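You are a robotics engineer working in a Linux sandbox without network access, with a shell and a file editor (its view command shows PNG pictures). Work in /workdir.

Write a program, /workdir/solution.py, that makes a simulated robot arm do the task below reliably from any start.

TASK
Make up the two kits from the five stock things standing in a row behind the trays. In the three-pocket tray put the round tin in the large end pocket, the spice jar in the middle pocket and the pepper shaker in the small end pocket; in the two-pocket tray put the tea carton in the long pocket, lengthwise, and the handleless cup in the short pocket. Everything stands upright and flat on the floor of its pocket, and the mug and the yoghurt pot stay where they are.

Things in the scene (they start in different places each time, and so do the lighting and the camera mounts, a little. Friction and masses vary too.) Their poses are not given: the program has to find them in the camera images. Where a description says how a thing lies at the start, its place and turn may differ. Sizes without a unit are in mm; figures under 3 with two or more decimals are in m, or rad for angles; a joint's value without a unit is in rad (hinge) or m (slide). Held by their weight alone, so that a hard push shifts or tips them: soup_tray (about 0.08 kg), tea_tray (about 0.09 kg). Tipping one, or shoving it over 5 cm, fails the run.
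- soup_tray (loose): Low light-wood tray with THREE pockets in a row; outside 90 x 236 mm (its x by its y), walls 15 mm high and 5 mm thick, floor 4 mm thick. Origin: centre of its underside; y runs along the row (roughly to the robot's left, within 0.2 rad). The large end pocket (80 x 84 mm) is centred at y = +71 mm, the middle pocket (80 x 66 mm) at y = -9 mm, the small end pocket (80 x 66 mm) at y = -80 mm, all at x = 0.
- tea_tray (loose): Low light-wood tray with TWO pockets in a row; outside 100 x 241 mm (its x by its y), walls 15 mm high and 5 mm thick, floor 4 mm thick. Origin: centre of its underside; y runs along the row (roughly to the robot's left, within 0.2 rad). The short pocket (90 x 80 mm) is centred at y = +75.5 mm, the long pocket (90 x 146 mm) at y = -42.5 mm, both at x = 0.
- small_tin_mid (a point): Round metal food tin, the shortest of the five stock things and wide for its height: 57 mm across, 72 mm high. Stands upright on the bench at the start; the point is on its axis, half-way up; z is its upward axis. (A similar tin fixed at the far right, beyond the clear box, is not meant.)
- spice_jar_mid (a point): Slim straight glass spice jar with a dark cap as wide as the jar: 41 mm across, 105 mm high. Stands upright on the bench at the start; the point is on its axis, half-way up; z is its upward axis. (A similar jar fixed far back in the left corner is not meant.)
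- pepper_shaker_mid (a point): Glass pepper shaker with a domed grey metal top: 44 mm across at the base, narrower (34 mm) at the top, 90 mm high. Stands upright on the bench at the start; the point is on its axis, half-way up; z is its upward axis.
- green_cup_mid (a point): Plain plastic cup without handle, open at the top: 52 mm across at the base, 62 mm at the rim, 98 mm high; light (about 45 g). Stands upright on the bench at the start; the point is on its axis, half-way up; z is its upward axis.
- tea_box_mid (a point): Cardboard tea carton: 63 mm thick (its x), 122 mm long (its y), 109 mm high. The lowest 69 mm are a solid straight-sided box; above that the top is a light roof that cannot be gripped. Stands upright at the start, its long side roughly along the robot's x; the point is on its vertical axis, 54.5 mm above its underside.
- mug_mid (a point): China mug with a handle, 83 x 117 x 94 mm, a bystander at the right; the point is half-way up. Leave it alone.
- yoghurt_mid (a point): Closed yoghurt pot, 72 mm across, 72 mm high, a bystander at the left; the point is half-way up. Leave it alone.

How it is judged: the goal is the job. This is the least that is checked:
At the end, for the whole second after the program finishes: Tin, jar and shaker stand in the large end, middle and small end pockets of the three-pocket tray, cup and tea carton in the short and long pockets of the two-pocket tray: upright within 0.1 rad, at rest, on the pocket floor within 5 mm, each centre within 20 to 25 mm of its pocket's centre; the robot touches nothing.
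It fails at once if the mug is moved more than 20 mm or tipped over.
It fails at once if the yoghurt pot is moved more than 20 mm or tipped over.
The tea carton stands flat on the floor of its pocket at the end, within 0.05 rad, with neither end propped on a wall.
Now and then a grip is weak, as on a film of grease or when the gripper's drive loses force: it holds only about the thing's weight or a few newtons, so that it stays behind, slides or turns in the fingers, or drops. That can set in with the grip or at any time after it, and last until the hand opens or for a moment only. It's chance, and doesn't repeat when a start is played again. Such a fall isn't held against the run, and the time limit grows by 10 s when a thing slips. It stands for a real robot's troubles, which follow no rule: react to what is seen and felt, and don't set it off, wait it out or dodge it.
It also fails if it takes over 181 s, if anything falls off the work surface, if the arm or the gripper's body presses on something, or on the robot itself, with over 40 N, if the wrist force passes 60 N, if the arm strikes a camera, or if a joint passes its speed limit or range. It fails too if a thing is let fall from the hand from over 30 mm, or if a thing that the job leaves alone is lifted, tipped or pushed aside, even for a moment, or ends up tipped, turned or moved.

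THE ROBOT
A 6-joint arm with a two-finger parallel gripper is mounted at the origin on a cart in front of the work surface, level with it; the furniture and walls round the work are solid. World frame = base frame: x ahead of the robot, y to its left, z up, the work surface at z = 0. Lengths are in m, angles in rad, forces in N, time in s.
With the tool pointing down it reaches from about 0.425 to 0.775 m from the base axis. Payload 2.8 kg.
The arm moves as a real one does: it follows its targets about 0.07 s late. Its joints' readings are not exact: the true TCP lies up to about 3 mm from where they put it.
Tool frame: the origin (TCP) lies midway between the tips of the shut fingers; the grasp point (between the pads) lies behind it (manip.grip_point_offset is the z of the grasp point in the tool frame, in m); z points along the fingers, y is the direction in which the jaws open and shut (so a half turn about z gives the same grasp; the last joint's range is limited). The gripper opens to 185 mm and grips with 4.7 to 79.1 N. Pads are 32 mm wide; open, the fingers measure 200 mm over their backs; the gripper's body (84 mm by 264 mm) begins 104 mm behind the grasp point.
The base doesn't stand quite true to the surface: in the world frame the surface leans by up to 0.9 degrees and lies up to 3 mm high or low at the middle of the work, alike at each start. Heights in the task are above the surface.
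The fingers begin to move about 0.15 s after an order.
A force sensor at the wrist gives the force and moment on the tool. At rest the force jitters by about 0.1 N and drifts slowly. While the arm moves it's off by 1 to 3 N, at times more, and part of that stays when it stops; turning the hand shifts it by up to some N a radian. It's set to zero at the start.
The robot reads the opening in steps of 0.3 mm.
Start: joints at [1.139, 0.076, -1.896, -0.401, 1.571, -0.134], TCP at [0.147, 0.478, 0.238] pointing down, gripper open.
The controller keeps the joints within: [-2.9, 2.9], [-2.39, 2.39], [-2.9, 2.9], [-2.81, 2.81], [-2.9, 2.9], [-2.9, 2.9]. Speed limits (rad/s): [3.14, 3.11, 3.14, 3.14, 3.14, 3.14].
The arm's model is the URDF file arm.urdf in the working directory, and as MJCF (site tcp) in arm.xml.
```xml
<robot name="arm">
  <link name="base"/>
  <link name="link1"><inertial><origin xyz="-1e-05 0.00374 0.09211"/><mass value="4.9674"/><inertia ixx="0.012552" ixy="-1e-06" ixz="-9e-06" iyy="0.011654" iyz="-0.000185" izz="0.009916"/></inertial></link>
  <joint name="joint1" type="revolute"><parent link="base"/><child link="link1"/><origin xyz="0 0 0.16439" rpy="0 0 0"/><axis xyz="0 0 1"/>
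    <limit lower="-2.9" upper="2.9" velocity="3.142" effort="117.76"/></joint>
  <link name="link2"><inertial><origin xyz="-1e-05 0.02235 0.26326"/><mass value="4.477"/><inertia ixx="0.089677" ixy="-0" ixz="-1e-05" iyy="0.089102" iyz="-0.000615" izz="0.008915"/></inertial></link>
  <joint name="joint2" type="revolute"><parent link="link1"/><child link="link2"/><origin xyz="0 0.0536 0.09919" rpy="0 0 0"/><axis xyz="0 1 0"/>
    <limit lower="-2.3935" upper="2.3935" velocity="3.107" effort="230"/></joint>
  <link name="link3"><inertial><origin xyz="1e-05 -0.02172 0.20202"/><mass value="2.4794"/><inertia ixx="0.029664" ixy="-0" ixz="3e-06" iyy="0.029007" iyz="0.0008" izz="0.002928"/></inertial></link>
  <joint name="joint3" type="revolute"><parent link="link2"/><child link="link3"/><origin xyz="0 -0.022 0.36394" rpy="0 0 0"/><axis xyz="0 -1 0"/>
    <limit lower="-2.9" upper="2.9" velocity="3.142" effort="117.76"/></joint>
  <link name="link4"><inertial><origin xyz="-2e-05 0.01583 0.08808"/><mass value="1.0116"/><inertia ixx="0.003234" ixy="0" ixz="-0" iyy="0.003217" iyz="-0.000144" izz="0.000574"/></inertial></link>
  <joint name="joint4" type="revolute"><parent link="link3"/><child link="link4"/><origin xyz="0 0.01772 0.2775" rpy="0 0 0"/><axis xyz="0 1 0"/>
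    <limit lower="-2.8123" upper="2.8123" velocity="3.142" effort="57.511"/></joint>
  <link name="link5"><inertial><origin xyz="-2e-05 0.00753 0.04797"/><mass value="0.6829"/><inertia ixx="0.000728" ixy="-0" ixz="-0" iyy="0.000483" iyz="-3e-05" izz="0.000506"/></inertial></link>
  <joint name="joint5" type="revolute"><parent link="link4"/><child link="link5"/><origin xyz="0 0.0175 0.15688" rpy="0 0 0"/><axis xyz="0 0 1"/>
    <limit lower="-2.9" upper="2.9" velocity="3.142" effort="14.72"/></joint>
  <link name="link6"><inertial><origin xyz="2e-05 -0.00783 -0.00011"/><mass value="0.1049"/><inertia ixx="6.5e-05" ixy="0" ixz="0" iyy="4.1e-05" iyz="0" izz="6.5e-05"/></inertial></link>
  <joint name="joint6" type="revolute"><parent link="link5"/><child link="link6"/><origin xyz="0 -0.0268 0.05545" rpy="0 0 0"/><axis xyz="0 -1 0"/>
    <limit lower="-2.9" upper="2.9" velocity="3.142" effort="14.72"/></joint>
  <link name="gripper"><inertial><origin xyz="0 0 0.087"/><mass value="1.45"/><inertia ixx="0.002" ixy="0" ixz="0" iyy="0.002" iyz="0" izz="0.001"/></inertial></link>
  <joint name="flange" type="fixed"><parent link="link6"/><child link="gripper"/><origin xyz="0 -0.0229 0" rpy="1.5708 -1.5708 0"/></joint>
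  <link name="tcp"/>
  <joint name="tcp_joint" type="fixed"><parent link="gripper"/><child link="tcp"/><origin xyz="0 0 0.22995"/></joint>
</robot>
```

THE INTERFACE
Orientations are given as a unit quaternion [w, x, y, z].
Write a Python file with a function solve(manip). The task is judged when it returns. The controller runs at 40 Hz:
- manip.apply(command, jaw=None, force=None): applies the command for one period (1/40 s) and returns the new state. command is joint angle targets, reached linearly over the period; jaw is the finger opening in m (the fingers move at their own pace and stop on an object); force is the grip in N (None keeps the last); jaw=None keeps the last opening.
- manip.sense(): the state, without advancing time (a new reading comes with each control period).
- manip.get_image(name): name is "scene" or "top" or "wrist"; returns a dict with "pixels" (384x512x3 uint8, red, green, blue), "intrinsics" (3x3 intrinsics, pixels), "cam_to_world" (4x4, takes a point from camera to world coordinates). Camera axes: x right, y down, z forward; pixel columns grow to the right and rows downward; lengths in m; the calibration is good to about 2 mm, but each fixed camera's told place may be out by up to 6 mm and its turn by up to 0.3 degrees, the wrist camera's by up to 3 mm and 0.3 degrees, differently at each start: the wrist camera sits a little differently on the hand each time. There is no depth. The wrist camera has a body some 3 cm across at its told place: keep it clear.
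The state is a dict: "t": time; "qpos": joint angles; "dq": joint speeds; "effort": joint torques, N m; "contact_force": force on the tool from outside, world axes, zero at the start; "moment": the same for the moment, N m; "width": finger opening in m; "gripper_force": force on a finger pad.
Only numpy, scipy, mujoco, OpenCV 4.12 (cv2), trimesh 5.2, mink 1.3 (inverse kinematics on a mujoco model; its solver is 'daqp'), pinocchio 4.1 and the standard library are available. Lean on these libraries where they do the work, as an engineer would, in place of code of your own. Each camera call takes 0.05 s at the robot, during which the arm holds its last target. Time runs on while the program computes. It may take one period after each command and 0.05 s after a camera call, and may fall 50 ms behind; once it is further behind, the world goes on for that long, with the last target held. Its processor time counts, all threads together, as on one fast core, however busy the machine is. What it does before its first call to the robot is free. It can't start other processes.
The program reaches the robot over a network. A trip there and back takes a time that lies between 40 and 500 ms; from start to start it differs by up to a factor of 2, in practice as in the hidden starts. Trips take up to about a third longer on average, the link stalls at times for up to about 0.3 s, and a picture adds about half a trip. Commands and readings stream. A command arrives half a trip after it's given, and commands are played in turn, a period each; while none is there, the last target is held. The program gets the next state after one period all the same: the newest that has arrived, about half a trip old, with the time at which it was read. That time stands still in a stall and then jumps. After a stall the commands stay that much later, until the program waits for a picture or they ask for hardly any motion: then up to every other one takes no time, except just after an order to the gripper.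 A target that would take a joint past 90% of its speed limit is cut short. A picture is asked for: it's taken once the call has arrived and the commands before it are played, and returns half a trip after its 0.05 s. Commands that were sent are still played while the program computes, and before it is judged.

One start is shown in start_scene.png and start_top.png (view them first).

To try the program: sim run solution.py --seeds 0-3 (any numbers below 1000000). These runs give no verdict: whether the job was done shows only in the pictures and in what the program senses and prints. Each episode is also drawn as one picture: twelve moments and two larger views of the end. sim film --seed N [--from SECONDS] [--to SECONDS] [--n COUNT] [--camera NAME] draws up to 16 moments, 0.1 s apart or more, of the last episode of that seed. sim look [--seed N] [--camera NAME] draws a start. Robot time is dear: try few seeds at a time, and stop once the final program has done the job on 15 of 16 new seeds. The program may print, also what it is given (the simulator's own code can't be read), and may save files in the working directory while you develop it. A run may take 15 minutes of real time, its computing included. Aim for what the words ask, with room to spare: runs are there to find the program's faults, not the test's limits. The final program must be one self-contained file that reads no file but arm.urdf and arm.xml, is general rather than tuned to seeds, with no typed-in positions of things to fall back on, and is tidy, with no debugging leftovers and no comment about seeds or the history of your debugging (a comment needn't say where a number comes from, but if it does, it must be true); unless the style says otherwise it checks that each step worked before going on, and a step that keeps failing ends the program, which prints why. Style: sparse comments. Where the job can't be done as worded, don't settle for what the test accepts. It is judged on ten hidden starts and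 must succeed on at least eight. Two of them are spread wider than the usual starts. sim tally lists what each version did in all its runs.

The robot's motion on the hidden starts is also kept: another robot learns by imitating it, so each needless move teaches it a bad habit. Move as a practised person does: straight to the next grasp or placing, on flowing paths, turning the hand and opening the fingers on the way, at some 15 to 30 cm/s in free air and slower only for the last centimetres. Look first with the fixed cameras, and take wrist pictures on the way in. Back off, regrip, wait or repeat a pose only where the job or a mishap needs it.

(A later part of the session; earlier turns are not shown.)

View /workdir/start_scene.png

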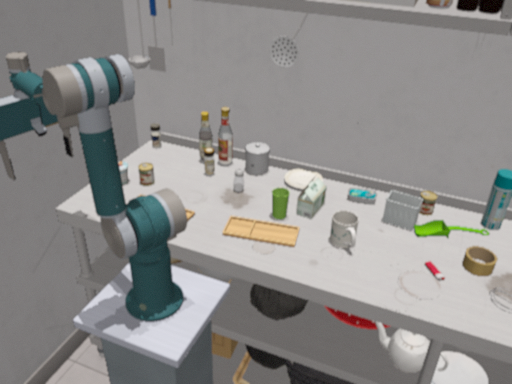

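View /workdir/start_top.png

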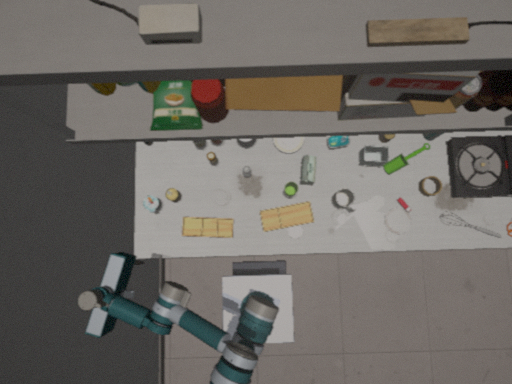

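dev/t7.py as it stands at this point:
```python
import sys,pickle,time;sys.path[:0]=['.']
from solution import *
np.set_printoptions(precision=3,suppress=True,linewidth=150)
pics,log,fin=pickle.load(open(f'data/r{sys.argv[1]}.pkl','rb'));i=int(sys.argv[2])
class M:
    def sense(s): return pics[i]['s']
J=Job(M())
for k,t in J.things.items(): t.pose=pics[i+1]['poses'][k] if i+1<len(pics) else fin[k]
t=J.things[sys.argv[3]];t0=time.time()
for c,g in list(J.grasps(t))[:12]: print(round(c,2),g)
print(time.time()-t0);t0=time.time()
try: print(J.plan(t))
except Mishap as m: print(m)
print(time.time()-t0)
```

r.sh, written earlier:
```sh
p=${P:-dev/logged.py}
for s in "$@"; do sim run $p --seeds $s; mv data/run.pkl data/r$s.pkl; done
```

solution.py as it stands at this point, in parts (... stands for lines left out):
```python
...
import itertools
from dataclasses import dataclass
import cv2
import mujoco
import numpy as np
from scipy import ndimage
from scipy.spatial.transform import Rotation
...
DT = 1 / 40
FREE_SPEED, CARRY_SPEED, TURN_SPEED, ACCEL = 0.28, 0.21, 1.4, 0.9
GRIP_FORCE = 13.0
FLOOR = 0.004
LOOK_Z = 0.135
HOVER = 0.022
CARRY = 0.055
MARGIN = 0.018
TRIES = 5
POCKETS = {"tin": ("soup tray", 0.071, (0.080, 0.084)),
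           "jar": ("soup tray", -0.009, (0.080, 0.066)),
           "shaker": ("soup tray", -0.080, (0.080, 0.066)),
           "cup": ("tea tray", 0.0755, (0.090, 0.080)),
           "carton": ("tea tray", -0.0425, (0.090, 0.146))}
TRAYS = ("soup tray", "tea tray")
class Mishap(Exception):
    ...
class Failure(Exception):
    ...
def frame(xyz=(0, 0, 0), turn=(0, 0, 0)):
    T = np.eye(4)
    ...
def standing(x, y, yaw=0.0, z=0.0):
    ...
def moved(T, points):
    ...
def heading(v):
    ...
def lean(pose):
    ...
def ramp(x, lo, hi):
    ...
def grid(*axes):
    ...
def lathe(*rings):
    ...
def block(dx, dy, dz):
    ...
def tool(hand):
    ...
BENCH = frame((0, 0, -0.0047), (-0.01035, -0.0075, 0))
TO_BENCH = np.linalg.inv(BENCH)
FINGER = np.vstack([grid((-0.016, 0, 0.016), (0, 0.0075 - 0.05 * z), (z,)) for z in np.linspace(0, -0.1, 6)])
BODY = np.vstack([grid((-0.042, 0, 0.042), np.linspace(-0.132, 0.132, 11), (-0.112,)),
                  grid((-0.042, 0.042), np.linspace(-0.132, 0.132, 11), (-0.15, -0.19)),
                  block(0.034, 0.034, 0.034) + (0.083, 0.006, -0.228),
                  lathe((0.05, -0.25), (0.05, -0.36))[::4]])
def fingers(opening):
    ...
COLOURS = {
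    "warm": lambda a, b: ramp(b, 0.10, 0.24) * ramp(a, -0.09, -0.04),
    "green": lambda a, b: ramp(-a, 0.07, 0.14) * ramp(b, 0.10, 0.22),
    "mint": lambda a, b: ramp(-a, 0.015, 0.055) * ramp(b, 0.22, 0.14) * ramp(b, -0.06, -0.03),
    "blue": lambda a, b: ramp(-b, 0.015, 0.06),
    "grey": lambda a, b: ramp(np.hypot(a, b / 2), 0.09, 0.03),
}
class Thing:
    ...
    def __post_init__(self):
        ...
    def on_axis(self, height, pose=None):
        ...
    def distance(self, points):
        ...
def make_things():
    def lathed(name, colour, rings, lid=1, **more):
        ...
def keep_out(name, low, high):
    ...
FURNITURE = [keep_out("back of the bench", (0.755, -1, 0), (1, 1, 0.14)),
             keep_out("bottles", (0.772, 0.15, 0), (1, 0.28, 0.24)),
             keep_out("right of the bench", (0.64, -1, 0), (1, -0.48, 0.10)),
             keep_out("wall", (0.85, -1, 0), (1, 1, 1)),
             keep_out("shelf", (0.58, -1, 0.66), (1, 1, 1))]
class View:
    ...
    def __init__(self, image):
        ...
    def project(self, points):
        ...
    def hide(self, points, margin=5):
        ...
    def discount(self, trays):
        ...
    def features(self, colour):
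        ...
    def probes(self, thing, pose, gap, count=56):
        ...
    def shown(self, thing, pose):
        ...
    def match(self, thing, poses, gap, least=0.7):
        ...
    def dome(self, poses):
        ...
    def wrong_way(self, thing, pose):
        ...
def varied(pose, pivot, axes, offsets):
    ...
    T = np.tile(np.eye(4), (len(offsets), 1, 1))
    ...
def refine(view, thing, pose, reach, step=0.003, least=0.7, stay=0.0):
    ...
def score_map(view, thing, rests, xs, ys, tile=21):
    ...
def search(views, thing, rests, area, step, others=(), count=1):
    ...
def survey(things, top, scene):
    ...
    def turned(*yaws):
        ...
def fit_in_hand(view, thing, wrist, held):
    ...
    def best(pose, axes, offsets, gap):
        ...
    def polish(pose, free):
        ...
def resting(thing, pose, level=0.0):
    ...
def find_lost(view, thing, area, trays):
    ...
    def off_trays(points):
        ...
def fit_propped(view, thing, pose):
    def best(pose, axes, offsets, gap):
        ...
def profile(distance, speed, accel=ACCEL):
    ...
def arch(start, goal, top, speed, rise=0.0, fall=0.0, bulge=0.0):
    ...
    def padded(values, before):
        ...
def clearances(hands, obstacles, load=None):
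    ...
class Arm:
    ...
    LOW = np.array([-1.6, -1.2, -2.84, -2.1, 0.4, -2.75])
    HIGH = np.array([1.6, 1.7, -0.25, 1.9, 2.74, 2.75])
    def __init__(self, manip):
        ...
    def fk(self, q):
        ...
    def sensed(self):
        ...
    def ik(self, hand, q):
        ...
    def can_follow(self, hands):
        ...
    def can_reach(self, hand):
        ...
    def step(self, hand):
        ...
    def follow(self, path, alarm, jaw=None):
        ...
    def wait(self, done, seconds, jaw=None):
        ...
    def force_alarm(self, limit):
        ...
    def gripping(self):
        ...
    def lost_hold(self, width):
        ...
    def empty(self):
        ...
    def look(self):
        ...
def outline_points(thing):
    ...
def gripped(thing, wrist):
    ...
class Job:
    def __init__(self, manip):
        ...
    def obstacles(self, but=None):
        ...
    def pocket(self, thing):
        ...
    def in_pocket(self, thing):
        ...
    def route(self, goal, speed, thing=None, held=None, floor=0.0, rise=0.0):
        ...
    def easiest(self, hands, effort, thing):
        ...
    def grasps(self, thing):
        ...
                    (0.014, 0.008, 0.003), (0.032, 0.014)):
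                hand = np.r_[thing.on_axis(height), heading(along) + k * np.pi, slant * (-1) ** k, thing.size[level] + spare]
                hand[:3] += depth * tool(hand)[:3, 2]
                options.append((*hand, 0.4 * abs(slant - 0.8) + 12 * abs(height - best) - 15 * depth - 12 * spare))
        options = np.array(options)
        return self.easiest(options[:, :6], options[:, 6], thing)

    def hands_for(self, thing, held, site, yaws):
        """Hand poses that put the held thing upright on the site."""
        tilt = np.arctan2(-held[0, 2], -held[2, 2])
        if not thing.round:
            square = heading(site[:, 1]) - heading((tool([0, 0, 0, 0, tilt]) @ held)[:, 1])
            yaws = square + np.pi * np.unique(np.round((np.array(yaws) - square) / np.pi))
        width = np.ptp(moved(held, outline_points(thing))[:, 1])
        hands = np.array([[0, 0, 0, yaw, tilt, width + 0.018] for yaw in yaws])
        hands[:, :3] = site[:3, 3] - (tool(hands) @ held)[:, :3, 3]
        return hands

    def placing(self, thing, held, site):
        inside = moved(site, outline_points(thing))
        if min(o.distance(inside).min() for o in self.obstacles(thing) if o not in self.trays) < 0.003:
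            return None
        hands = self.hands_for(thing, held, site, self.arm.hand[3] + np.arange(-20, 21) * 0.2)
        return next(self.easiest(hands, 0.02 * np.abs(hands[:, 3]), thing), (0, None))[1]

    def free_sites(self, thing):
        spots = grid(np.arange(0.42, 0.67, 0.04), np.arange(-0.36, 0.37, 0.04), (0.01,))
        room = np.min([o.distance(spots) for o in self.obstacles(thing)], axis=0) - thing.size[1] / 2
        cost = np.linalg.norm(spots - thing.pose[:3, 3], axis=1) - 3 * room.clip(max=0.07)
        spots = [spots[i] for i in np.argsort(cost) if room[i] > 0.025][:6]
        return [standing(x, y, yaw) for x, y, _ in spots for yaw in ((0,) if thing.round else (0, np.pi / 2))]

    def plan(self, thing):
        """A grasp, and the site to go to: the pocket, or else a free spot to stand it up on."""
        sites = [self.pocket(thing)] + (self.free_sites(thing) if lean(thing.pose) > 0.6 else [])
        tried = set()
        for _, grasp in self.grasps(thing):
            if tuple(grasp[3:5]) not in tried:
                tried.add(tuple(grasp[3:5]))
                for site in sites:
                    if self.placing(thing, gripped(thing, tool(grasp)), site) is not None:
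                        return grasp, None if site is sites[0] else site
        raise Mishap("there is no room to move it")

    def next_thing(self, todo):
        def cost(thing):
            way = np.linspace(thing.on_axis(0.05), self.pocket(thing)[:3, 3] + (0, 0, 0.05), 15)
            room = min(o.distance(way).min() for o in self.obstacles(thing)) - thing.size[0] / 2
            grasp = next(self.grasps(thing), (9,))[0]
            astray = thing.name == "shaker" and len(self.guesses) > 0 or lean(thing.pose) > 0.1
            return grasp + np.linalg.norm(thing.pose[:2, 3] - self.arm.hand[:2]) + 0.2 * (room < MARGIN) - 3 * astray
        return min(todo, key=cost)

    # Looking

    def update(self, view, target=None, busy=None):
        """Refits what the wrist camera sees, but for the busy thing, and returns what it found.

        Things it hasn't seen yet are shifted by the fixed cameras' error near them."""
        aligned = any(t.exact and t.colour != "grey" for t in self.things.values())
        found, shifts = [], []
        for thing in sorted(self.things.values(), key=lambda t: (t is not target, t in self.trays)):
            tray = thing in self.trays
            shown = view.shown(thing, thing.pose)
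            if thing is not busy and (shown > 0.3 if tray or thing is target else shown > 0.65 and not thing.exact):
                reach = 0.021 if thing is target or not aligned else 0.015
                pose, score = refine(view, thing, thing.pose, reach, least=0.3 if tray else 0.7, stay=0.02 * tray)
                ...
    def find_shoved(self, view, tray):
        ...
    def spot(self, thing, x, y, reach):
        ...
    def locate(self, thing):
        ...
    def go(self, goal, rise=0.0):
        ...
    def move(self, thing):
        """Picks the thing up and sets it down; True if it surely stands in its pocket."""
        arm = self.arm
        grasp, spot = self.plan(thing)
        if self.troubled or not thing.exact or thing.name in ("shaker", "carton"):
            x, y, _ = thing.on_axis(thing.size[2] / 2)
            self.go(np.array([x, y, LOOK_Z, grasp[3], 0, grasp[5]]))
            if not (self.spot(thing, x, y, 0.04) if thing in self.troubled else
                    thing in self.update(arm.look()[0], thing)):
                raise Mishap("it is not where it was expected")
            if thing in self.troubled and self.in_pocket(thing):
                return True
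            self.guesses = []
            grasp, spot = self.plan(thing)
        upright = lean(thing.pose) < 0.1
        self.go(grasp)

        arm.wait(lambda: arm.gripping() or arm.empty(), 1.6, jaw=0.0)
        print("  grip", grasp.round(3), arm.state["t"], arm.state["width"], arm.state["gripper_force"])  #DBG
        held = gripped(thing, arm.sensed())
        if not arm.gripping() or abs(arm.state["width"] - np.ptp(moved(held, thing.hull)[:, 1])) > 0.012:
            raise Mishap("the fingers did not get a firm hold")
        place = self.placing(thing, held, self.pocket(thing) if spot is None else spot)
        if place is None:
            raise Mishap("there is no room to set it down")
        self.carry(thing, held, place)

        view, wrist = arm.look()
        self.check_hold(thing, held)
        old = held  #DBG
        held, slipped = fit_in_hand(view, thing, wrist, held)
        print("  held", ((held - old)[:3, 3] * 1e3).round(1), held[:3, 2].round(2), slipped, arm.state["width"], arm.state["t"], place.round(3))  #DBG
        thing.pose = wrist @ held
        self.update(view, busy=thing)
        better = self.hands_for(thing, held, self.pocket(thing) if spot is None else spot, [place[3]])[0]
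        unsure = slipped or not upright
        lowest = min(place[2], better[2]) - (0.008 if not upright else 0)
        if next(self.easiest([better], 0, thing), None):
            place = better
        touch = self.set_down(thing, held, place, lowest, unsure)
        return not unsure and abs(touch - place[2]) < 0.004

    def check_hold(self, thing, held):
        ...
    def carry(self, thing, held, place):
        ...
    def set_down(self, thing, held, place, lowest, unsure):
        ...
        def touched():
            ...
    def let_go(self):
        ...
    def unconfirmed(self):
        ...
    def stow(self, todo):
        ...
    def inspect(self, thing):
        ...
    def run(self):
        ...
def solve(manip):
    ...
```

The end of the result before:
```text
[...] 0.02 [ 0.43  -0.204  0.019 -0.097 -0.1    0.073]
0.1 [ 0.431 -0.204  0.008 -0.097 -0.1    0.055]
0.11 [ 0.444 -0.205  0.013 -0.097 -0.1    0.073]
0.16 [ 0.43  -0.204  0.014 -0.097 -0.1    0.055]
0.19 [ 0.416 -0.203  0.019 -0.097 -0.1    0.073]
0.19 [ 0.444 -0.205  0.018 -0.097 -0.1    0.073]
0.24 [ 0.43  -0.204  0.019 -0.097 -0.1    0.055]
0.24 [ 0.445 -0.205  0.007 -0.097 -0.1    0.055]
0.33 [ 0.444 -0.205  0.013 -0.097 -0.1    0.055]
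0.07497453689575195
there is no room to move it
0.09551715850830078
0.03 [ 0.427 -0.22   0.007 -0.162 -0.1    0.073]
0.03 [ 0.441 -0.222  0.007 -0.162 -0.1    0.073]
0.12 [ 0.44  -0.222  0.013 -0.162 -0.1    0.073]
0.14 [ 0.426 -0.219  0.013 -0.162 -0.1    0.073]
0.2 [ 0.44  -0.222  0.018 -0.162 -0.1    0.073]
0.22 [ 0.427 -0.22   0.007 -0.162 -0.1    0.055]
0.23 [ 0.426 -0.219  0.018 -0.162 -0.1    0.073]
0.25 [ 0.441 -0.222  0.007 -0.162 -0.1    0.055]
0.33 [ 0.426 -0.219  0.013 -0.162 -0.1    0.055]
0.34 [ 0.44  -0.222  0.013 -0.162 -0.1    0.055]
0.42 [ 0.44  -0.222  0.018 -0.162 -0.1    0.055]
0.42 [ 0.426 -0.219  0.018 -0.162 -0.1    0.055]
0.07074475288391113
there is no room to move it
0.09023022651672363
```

```bash
cd /workdir; export OMP_NUM_THREADS=1; python - <<'E'
s=open('solution.py').read()
def rep(a,b):
    global s
    assert s.count(a)==1,(s.count(a),a)
    s=s.replace(a,b)
a=s.index("    def hands_for");b=s.index("    def next_thing")
s=s[:a]+'''    def hands_for(self, thing, held, site, yaws):
        """Hand poses, near the given yaws, that set the held thing on a standing or lying site."""
        tilt = np.arctan2(-held[0, 2], -held[2, 2])
        lying = lean(site) > 1
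        if lying:
            tilt -= np.sign(tilt) * np.pi / 2
        if lying or not thing.round:
            axis, period = (2, 2 * np.pi) if lying else (1, np.pi)
            square = heading(site[:, axis]) - heading((tool([0, 0, 0, 0, tilt]) @ held)[:, axis])
            yaws = square + period * np.unique(np.round((np.array(yaws) - square) / period))
        width = np.ptp(moved(held, outline_points(thing))[:, 1])
        hands = np.array([[0, 0, 0, yaw, tilt, width + 0.018] for yaw in yaws])
        poses = tool(hands) @ held
        hands[:, :2] = site[:2, 3] - poses[:, :2, 3]
        hands[:, 2] = site[2, 3] - moved(poses, thing.hull)[..., 2].min(1)
        return hands

    def placing(self, thing, held, site):
        hands = self.hands_for(thing, held, site, self.arm.hand[3] + np.arange(-20, 21) * 0.2)
        body = moved(tool(hands[0]) @ held, outline_points(thing))
        others = [o for o in self.obstacles(thing) if o not in self.trays or site[2, 3] < FLOOR / 2]
        if min(o.distance(body).min() for o in others) < 0.003:
            return None
        return next(self.easiest(hands, 0.02 * np.abs(hands[:, 3]), thing), (0, None))[1]

    def free_sites(self, thing):
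        """Nearby room on the bench to stand the thing on, and to lay it on pointing away from the robot."""
        spots = grid(np.arange(0.44, 0.65, 0.04), np.arange(-0.36, 0.37, 0.04), (0.01,))
        room = np.min([o.distance(spots) for o in self.obstacles(thing)], axis=0) - thing.size[1] / 2
        cost = np.linalg.norm(spots - thing.pose[:3, 3], axis=1) - 5 * room.clip(max=0.11)
        spots = [spots[i, :2] for i in np.argsort(cost) if room[i] > 0.025][:8]
        flat = frame(turn=(0, np.pi / 2, 0)) @ frame((0, 0, -thing.size[2] / 2))
        return ([standing(*spot, yaw) for spot in spots for yaw in ((0,) if thing.round else (0, np.pi / 2))],
                [standing(*spot, heading(spot) + yaw) @ flat for spot in spots for yaw in (0, 1.2, -1.2)])

    def plan(self, thing):
        """A grasp and a site: the pocket (None) or, for a lying thing that can't go there yet, the bench."""
        grasps, choices = (grasp for _, grasp in self.grasps(thing)), [[None]]
        if lean(thing.pose) > 0.6:
            grasps = list(grasps)
            upright, lying = self.free_sites(thing)
            choices = [[None] + upright, lying]
        for sites in choices:
            tried = set()
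            for grasp in grasps:
                held = gripped(thing, tool(grasp))
                key = (*grasp[3:5], round(held[0, 3], 2))
                if key not in tried:
                    tried.add(key)
                    for site in sites:
                        if self.placing(thing, held, self.pocket(thing) if site is None else site) is not None:
                            return grasp, site
        raise Mishap("there is no room to move it")

'''+s[b:]
rep('''        lowest = min(place[2], better[2]) - (0.008 if not upright else 0)
        if next(self.easiest([better], 0, thing), None):
            place = better
''','''        lowest = min(place[2], better[2]) - (0 if upright else 0.008)
        if next(self.easiest([better], 0, thing), None):
            place = better
        lowest = max(lowest, place[2] - clearances(place[None], [])[0, 0] + 0.003)
''')
rep("TRIES = 5","TRIES = 6")
open('solution.py','w').write(s)
E
python dev/t7.py 7 33 jar | tail -7;python dev/t7.py 7 17 jar | tail -7;  echo tin jar shaker cup carton > dev/who.txt; P=dev/drop.py sh dev/r.sh 8 | grep -v 'tray \['
```

```text
0.33 [ 0.444 -0.205  0.013 -0.097 -0.1    0.055]
0.07125115394592285
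(array([ 0.431, -0.204,  0.008, -0.097, -0.1  ,  0.073]), array([[ 0.   , -0.756,  0.655,  0.526],
       [ 0.   ,  0.655,  0.756, -0.24 ],
       [-1.   ,  0.   ,  0.   , -0.   ],
       [ 0.   ,  0.   ,  0.   ,  1.   ]]))
0.16829776763916016
0.42 [ 0.426 -0.219  0.018 -0.162 -0.1    0.055]
0.06859254837036133
(array([ 0.427, -0.22 ,  0.007, -0.162, -0.1  ,  0.073]), array([[ 0.   , -0.714,  0.7  ,  0.523],
       [ 0.   ,  0.7  ,  0.714, -0.277],
       [-1.   ,  0.   ,  0.   , -0.   ],
       [ 0.   ,  0.   ,  0.   ,  1.   ]]))
0.13555145263671875
seed 8: ran (135.71 s, 19.68 s of it while the program computed)
  peaks (forces smoothed over 0.04 s; joint_speed as a share of its limit): {'wrist_N': 17.0, 'joint_speed': 0.72}
  printed:
    jar 0.0
        jar [0.4 3.4] 0.76 1.0 False
        carton [2.3 4.9] 0.53 0.79 False
        yoghurt [3.4 1.9] 0.37 0.69 False
      grip [0.604 0.248 0.072 0.023 0.    0.071] 5.6333 0.040404 12.994893193244934
    DROP at 21 73 [0.589 0.246 0.124]
    The jar: it slipped out of the fingers.
        lost [(0.36, [0.62, 0.303, 0.021], [0.37, -0.93, 0.0]), (0.31, [0.648, 0.224, 0.021], [-0.25, 0.97, 0.0]), (0.26, [0.672, 0.266, 0.021], [-0.96, -0.27, 0.0])]
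        lost [(0.48, [0.669, 0.271, 0.021], [-0.96, -0.27, 0.0]), (0.47, [0.638, 0.283, 0.052], [0.0, 0.0, 1.0]), (0.43, [0.66, 0.267, 0.021], [0.95, 0.32, 0.0])]
        tin [ 0.4 -2.6] 0.9 0.89 False
        lost [(0.63, [0.673, 0.27, 0.021], [0.95, 0.3, 0.0]), (0.52, [0.621, 0.252, 0.021], [0.94, 0.33, 0.0]), (0.47, [0.672, 0.27, 0.021], [-0.96, -0.29, 0.0])]
    carton 11.6417
        carton [1.1 0.4] 0.66 1.0 True
      grip [ 0.62   0.152  0.043 -0.006  0.     0.093] 14.6833 0.062937 13.001545071601868
    DROP at 55 109 [ 0.507 -0.001  0.102]
    The carton: it slipped out of the fingers.
        cup [ 6.  -0.8] 0.69 1.0 False
        shaker [-0.4 -1.1] 0.87 1.0 False
        lost [(0.6, [0.492, 0.006, 0.054], [0.0, 0.0, 1.0]), (0.6, [0.492, 0.006, 0.054], [0.0, 0.0, 1.0]), (0.33, [0.505, -0.012, 0.05], [0.57, -0.78, -0.26])]
    carton 18.2833
        lost [(0.69, [0.492, 0.008, 0.054], [0.0, 0.0, 1.0]), (0.6, [0.492, 0.008, 0.054], [0.0, 0.0, 1.0]), (0.4, [0.458, -0.017, 0.054], [0.0, 0.0, 1.0])]
      grip [0.492 0.008 0.043 0.638 0.    0.093] 24.0333 0.062937 12.988139390945435
        [0.47 0.6 ] [[0.046, -0.0, 0.001], [-0.003, -0.003, 0.016]]
      held [-3.3 -2.9 16. ] [ 0.05 -0.   -1.  ] True 0.062937 26.3083 [ 0.491 -0.241  0.048  1.517 -0.002  0.081]
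      touch -13.2 -15.2 3.9 28.9333
        mug [ 0. -3.] 0.78 1.0 False
        lost [(0.73, [0.497, -0.241, 0.058], [0.0, 0.0, 1.0]), (0.71, [0.496, -0.241, 0.056], [0.03, -0.0, 1.0]), (0.67, [0.497, -0.241, 0.058], [0.0, 0.0, 1.0])]
    shaker 31.0583
        shaker [-2.2  3. ] 0.8 1.0 True
      grip [ 0.631 -0.177  0.052  0.55   0.     0.074] 36.9333 0.034188 13.014463223730672
    DROP at 36 104 [ 0.573 -0.106  0.112]
    The shaker: it slipped out of the fingers.
        lost [(0.73, [0.57, -0.051, 0.02], [-0.96, 0.29, 0.0]), (0.54, [0.577, -0.05, 0.02], [0.92, -0.38, 0.0]), (0.51, [0.549, -0.048, 0.045], [0.0, 0.0, 1.0])]
    cup 39.7333
        cup [-1.9  3. ] 0.84 1.0 True
      grip [ 0.658 -0.098  0.066 -0.45   0.     0.092] 43.25 0.059052 13.087654861997123
    DROP at 26 65 [ 0.643 -0.1    0.137]
    The cup: it slipped out of the fingers.
        lost [(0.63, [0.579, -0.119, 0.031], [-0.95, -0.32, 0.0]), (0.59, [0.578, -0.119, 0.029], [-0.95, -0.3, 0.0]), (0.53, [0.575, -0.121, 0.04], [0.89, 0.41, -0.2])]
    cup 45.7
        lost [(0.78, [0.577, -0.121, 0.029], [-0.94, -0.32, 0.04]), (0.76, [0.577, -0.121, 0.031], [-0.95, -0.33, 0.0]), (0.5, [0.576, -0.121, 0.031], [0.91, 0.42, 0.0])]
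      grip [ 0.56  -0.127  0.027  0.331 -0.3    0.094] 49.6 0.058793000000000005 13.055962161106436
        [0.48 0.52] [[0.039, -0.0, -0.094], [-0.005, -0.001, 0.004]]
      held [-0.8 -0.  -0. ] [-0.94 -0.   -0.33] False 0.058534 51.925 [ 0.492 -0.121  0.072  0.931  1.231  0.08 ]
      touch 2.6 0.7 5.8 53.35
        lost [(0.83, [0.486, -0.129, 0.051], [0.01, 0.02, 1.0]), (0.8, [0.487, -0.128, 0.053], [0.0, 0.0, 1.0]), (0.46, [0.482, -0.158, 0.048], [0.05, 0.88, 0.46])]
    cup 55.7417
        lost [(0.75, [0.487, -0.129, 0.053], [0.02, 0.03, 1.0]), (0.69, [0.487, -0.128, 0.053], [0.0, 0.0, 1.0]), (0.39, [0.462, -0.143, 0.043], [0.91, 0.33, 0.26])]
      grip [ 0.487 -0.129  0.07   1.3    0.     0.092] 58.9167 0.059570000000000005 13.090614809384533
        [0.77 0.8 ] [[-0.01, 0.0, -0.0], [0.001, 0.0, 0.001]]
      held [ 0.7  0.  -0. ] [ 0.03  0.   -1.  ] False 0.059570000000000005 60.5083 [ 0.495 -0.119  0.069  1.3   -0.033  0.08 ]
      touch 0.0 -1.7 6.1 61.4333
    tin 61.675
        tin [0.8 0.7] 0.87 1.0 True
      grip [ 0.634 -0.012  0.04   0.3    0.     0.087] 64.9333 0.05698 12.999965250492096
    DROP at 90 105 [0.383 0.261 0.089]
    The tin: it slipped out of the fingers.
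        lost [(0.85, [0.346, 0.272, 0.032], [-0.11, 0.99, 0.0]), (0.84, [0.346, 0.272, 0.032], [-0.11, 0.99, 0.04]), (0.69, [0.346, 0.272, 0.032], [0.12, -0.99, 0.0])]
    tin 69.6417
        lost [(0.76, [0.347, 0.272, 0.034], [-0.11, 0.98, -0.18]), (0.73, [0.347, 0.272, 0.032], [-0.12, 0.99, 0.0]), (0.68, [0.346, 0.271, 0.04], [0.0, 0.0, 1.0])]
      grip [0.347 0.273 0.031 1.679 0.8   0.089] 74.0167 0.057239 14.408553689718246
        [0.62 0.83] [[-0.119, 0.0, -0.139], [0.004, -0.002, 0.004]]
      held [ 4.4 -1.5  3.7] [ 0.7   0.   -0.72] True 0.057239 76.35 [ 0.357  0.281  0.041  1.679 -0.953  0.075]
      touch -2.0 -4.0 8.7 78.6
        lost [(0.89, [0.36, 0.28, 0.04], [0.0, 0.0, 1.0]), (0.81, [0.354, 0.28, 0.041], [0.17, 0.02, 0.99]), (0.46, [0.353, 0.291, 0.032], [0.33, -0.94, 0.0])]
    shaker 81.1
        lost [(0.74, [0.57, -0.05, 0.02], [-0.97, 0.26, 0.0]), (0.59, [0.587, -0.056, 0.045], [0.0, 0.0, 1.0]), (0.54, [0.575, -0.051, 0.02], [0.95, -0.3, 0.0])]
      grip [ 0.58  -0.053  0.017 -0.259 -0.3    0.076] 85.9833 0.041181 13.034984819941826
        [0.68 0.7 ] [[-0.003, -0.0, 0.01], [-0.001, -0.001, -0.003]]
      held [-2.3 -0.7  0. ] [-0.95 -0.   -0.3 ] False 0.041181 88.1667 [ 0.597  0.07   0.018 -1.809 -0.302  0.062]
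      touch -0.6 -3.6 6.0 90.0333
        lost [(0.78, [0.6, 0.078, 0.02], [0.28, 0.96, 0.0]), (0.57, [0.6, 0.073, 0.02], [-0.31, -0.95, 0.0]), (0.56, [0.598, 0.052, 0.045], [0.0, 0.0, 1.0])]
    shaker 92.6417
        lost [(0.76, [0.6, 0.077, 0.02], [0.25, 0.97, 0.0]), (0.64, [0.598, 0.064, 0.045], [0.0, 0.0, 1.0]), (0.64, [0.598, 0.069, 0.02], [-0.2, -0.98, 0.0])]
      grip [0.601 0.079 0.013 1.323 0.3   0.076] 97.5667 0.040404 13.059779196599784
        [0.51 0.77] [[0.016, -0.0, 0.058], [0.0, -0.002, 0.008]]
      held [ 0.1 -2.2 -0. ] [ 0.96 -0.   -0.29] False 0.040404 100.1333 [ 0.373  0.134  0.051  1.323 -1.271  0.062]
      touch -2.5 -4.4 5.1 102.0833
        lost [(0.93, [0.374, 0.125, 0.049], [0.0, 0.0, 1.0]), (0.82, [0.374, 0.125, 0.048], [0.31, 0.23, 0.92]), (0.65, [0.374, 0.125, 0.03], [-0.73, -0.64, 0.25])]
    jar 104.85
    The jar: there is no room to move it.
        lost [(0.86, [0.667, 0.269, 0.021], [0.95, 0.3, 0.0]), (0.51, [0.694, 0.286, 0.052], [0.0, 0.0, 1.0]), (0.43, [0.655, 0.272, 0.052], [0.0, 0.0, 1.0])]
    jar 107.25
        lost [(0.79, [0.666, 0.27, 0.021], [0.95, 0.32, 0.0]), (0.45, [0.666, 0.27, 0.021], [-0.95, -0.31, 0.0]), (0.43, [0.699, 0.277, 0.052], [0.0, 0.0, 1.0])]
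      grip [0.657 0.267 0.007 0.326 0.1   0.073] 110.6167 0.040663 12.905673086643219
        [0.8  0.79] [[-0.0, 0.0, -0.001], [-0.002, 0.0, 0.006]]
      held [-1.5  0.  -0. ] [ 0.99  0.   -0.1 ] False 0.040663 112.2167 [0.591 0.236 0.006 0.381 0.1   0.059]
      touch 0.1 -2.0 4.9 113.8917
        lost [(0.83, [0.602, 0.241, 0.021], [0.94, 0.35, 0.0]), (0.55, [0.631, 0.254, 0.052], [0.0, 0.0, 1.0]), (0.49, [0.594, 0.24, 0.052], [0.0, 0.0, 1.0])]
    jar 115.8917
        lost [(0.81, [0.602, 0.241, 0.021], [0.93, 0.37, 0.0]), (0.53, [0.602, 0.202, 0.02], [-0.38, 0.92, 0.0]), (0.48, [0.603, 0.241, 0.021], [-0.93, -0.37, 0.0])]
      grip [0.591 0.237 0.013 0.374 0.3   0.073] 119.775 0.040663 10.020012706518173
    The jar: there is no room to set it down.
        lost [(0.82, [0.603, 0.241, 0.021], [0.93, 0.36, 0.0]), (0.53, [0.631, 0.255, 0.052], [0.0, 0.0, 1.0]), (0.52, [0.569, 0.281, 0.021], [0.37, -0.93, 0.0])]
    jar 121.9333
        lost [(0.81, [0.602, 0.241, 0.021], [0.93, 0.37, 0.0]), (0.53, [0.602, 0.202, 0.02], [-0.39, 0.92, 0.0]), (0.48, [0.603, 0.241, 0.021], [-0.93, -0.37, 0.0])]
      grip [0.591 0.237 0.013 0.374 0.3   0.073] 125.6667 0.040663 13.021128326654434
    The jar: there is no room to set it down.
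        lost [(0.83, [0.603, 0.241, 0.021], [0.93, 0.36, 0.0]), (0.55, [0.632, 0.254, 0.052], [0.0, 0.0, 1.0]), (0.53, [0.569, 0.28, 0.021], [0.38, -0.92, 0.0])]
    jar 127.8167
        lost [(0.79, [0.602, 0.242, 0.021], [0.93, 0.37, 0.0]), (0.54, [0.602, 0.202, 0.02], [-0.39, 0.92, 0.0]), (0.48, [0.603, 0.241, 0.021], [-0.93, -0.37, 0.0])]
      grip [0.591 0.238 0.013 0.374 0.3   0.073] 131.5583 0.040663 13.02371621131897
    The jar: there is no room to set it down.
        lost [(0.83, [0.602, 0.241, 0.021], [0.94, 0.35, 0.0]), (0.57, [0.632, 0.255, 0.052], [0.0, 0.0, 1.0]), (0.51, [0.568, 0.28, 0.021], [0.38, -0.92, 0.0])]
    Stopped: the jar is not in its pocket after 6 tries.
seed 8 drawn, picture: /workdir/pics/film_41_8.png
1 run
```

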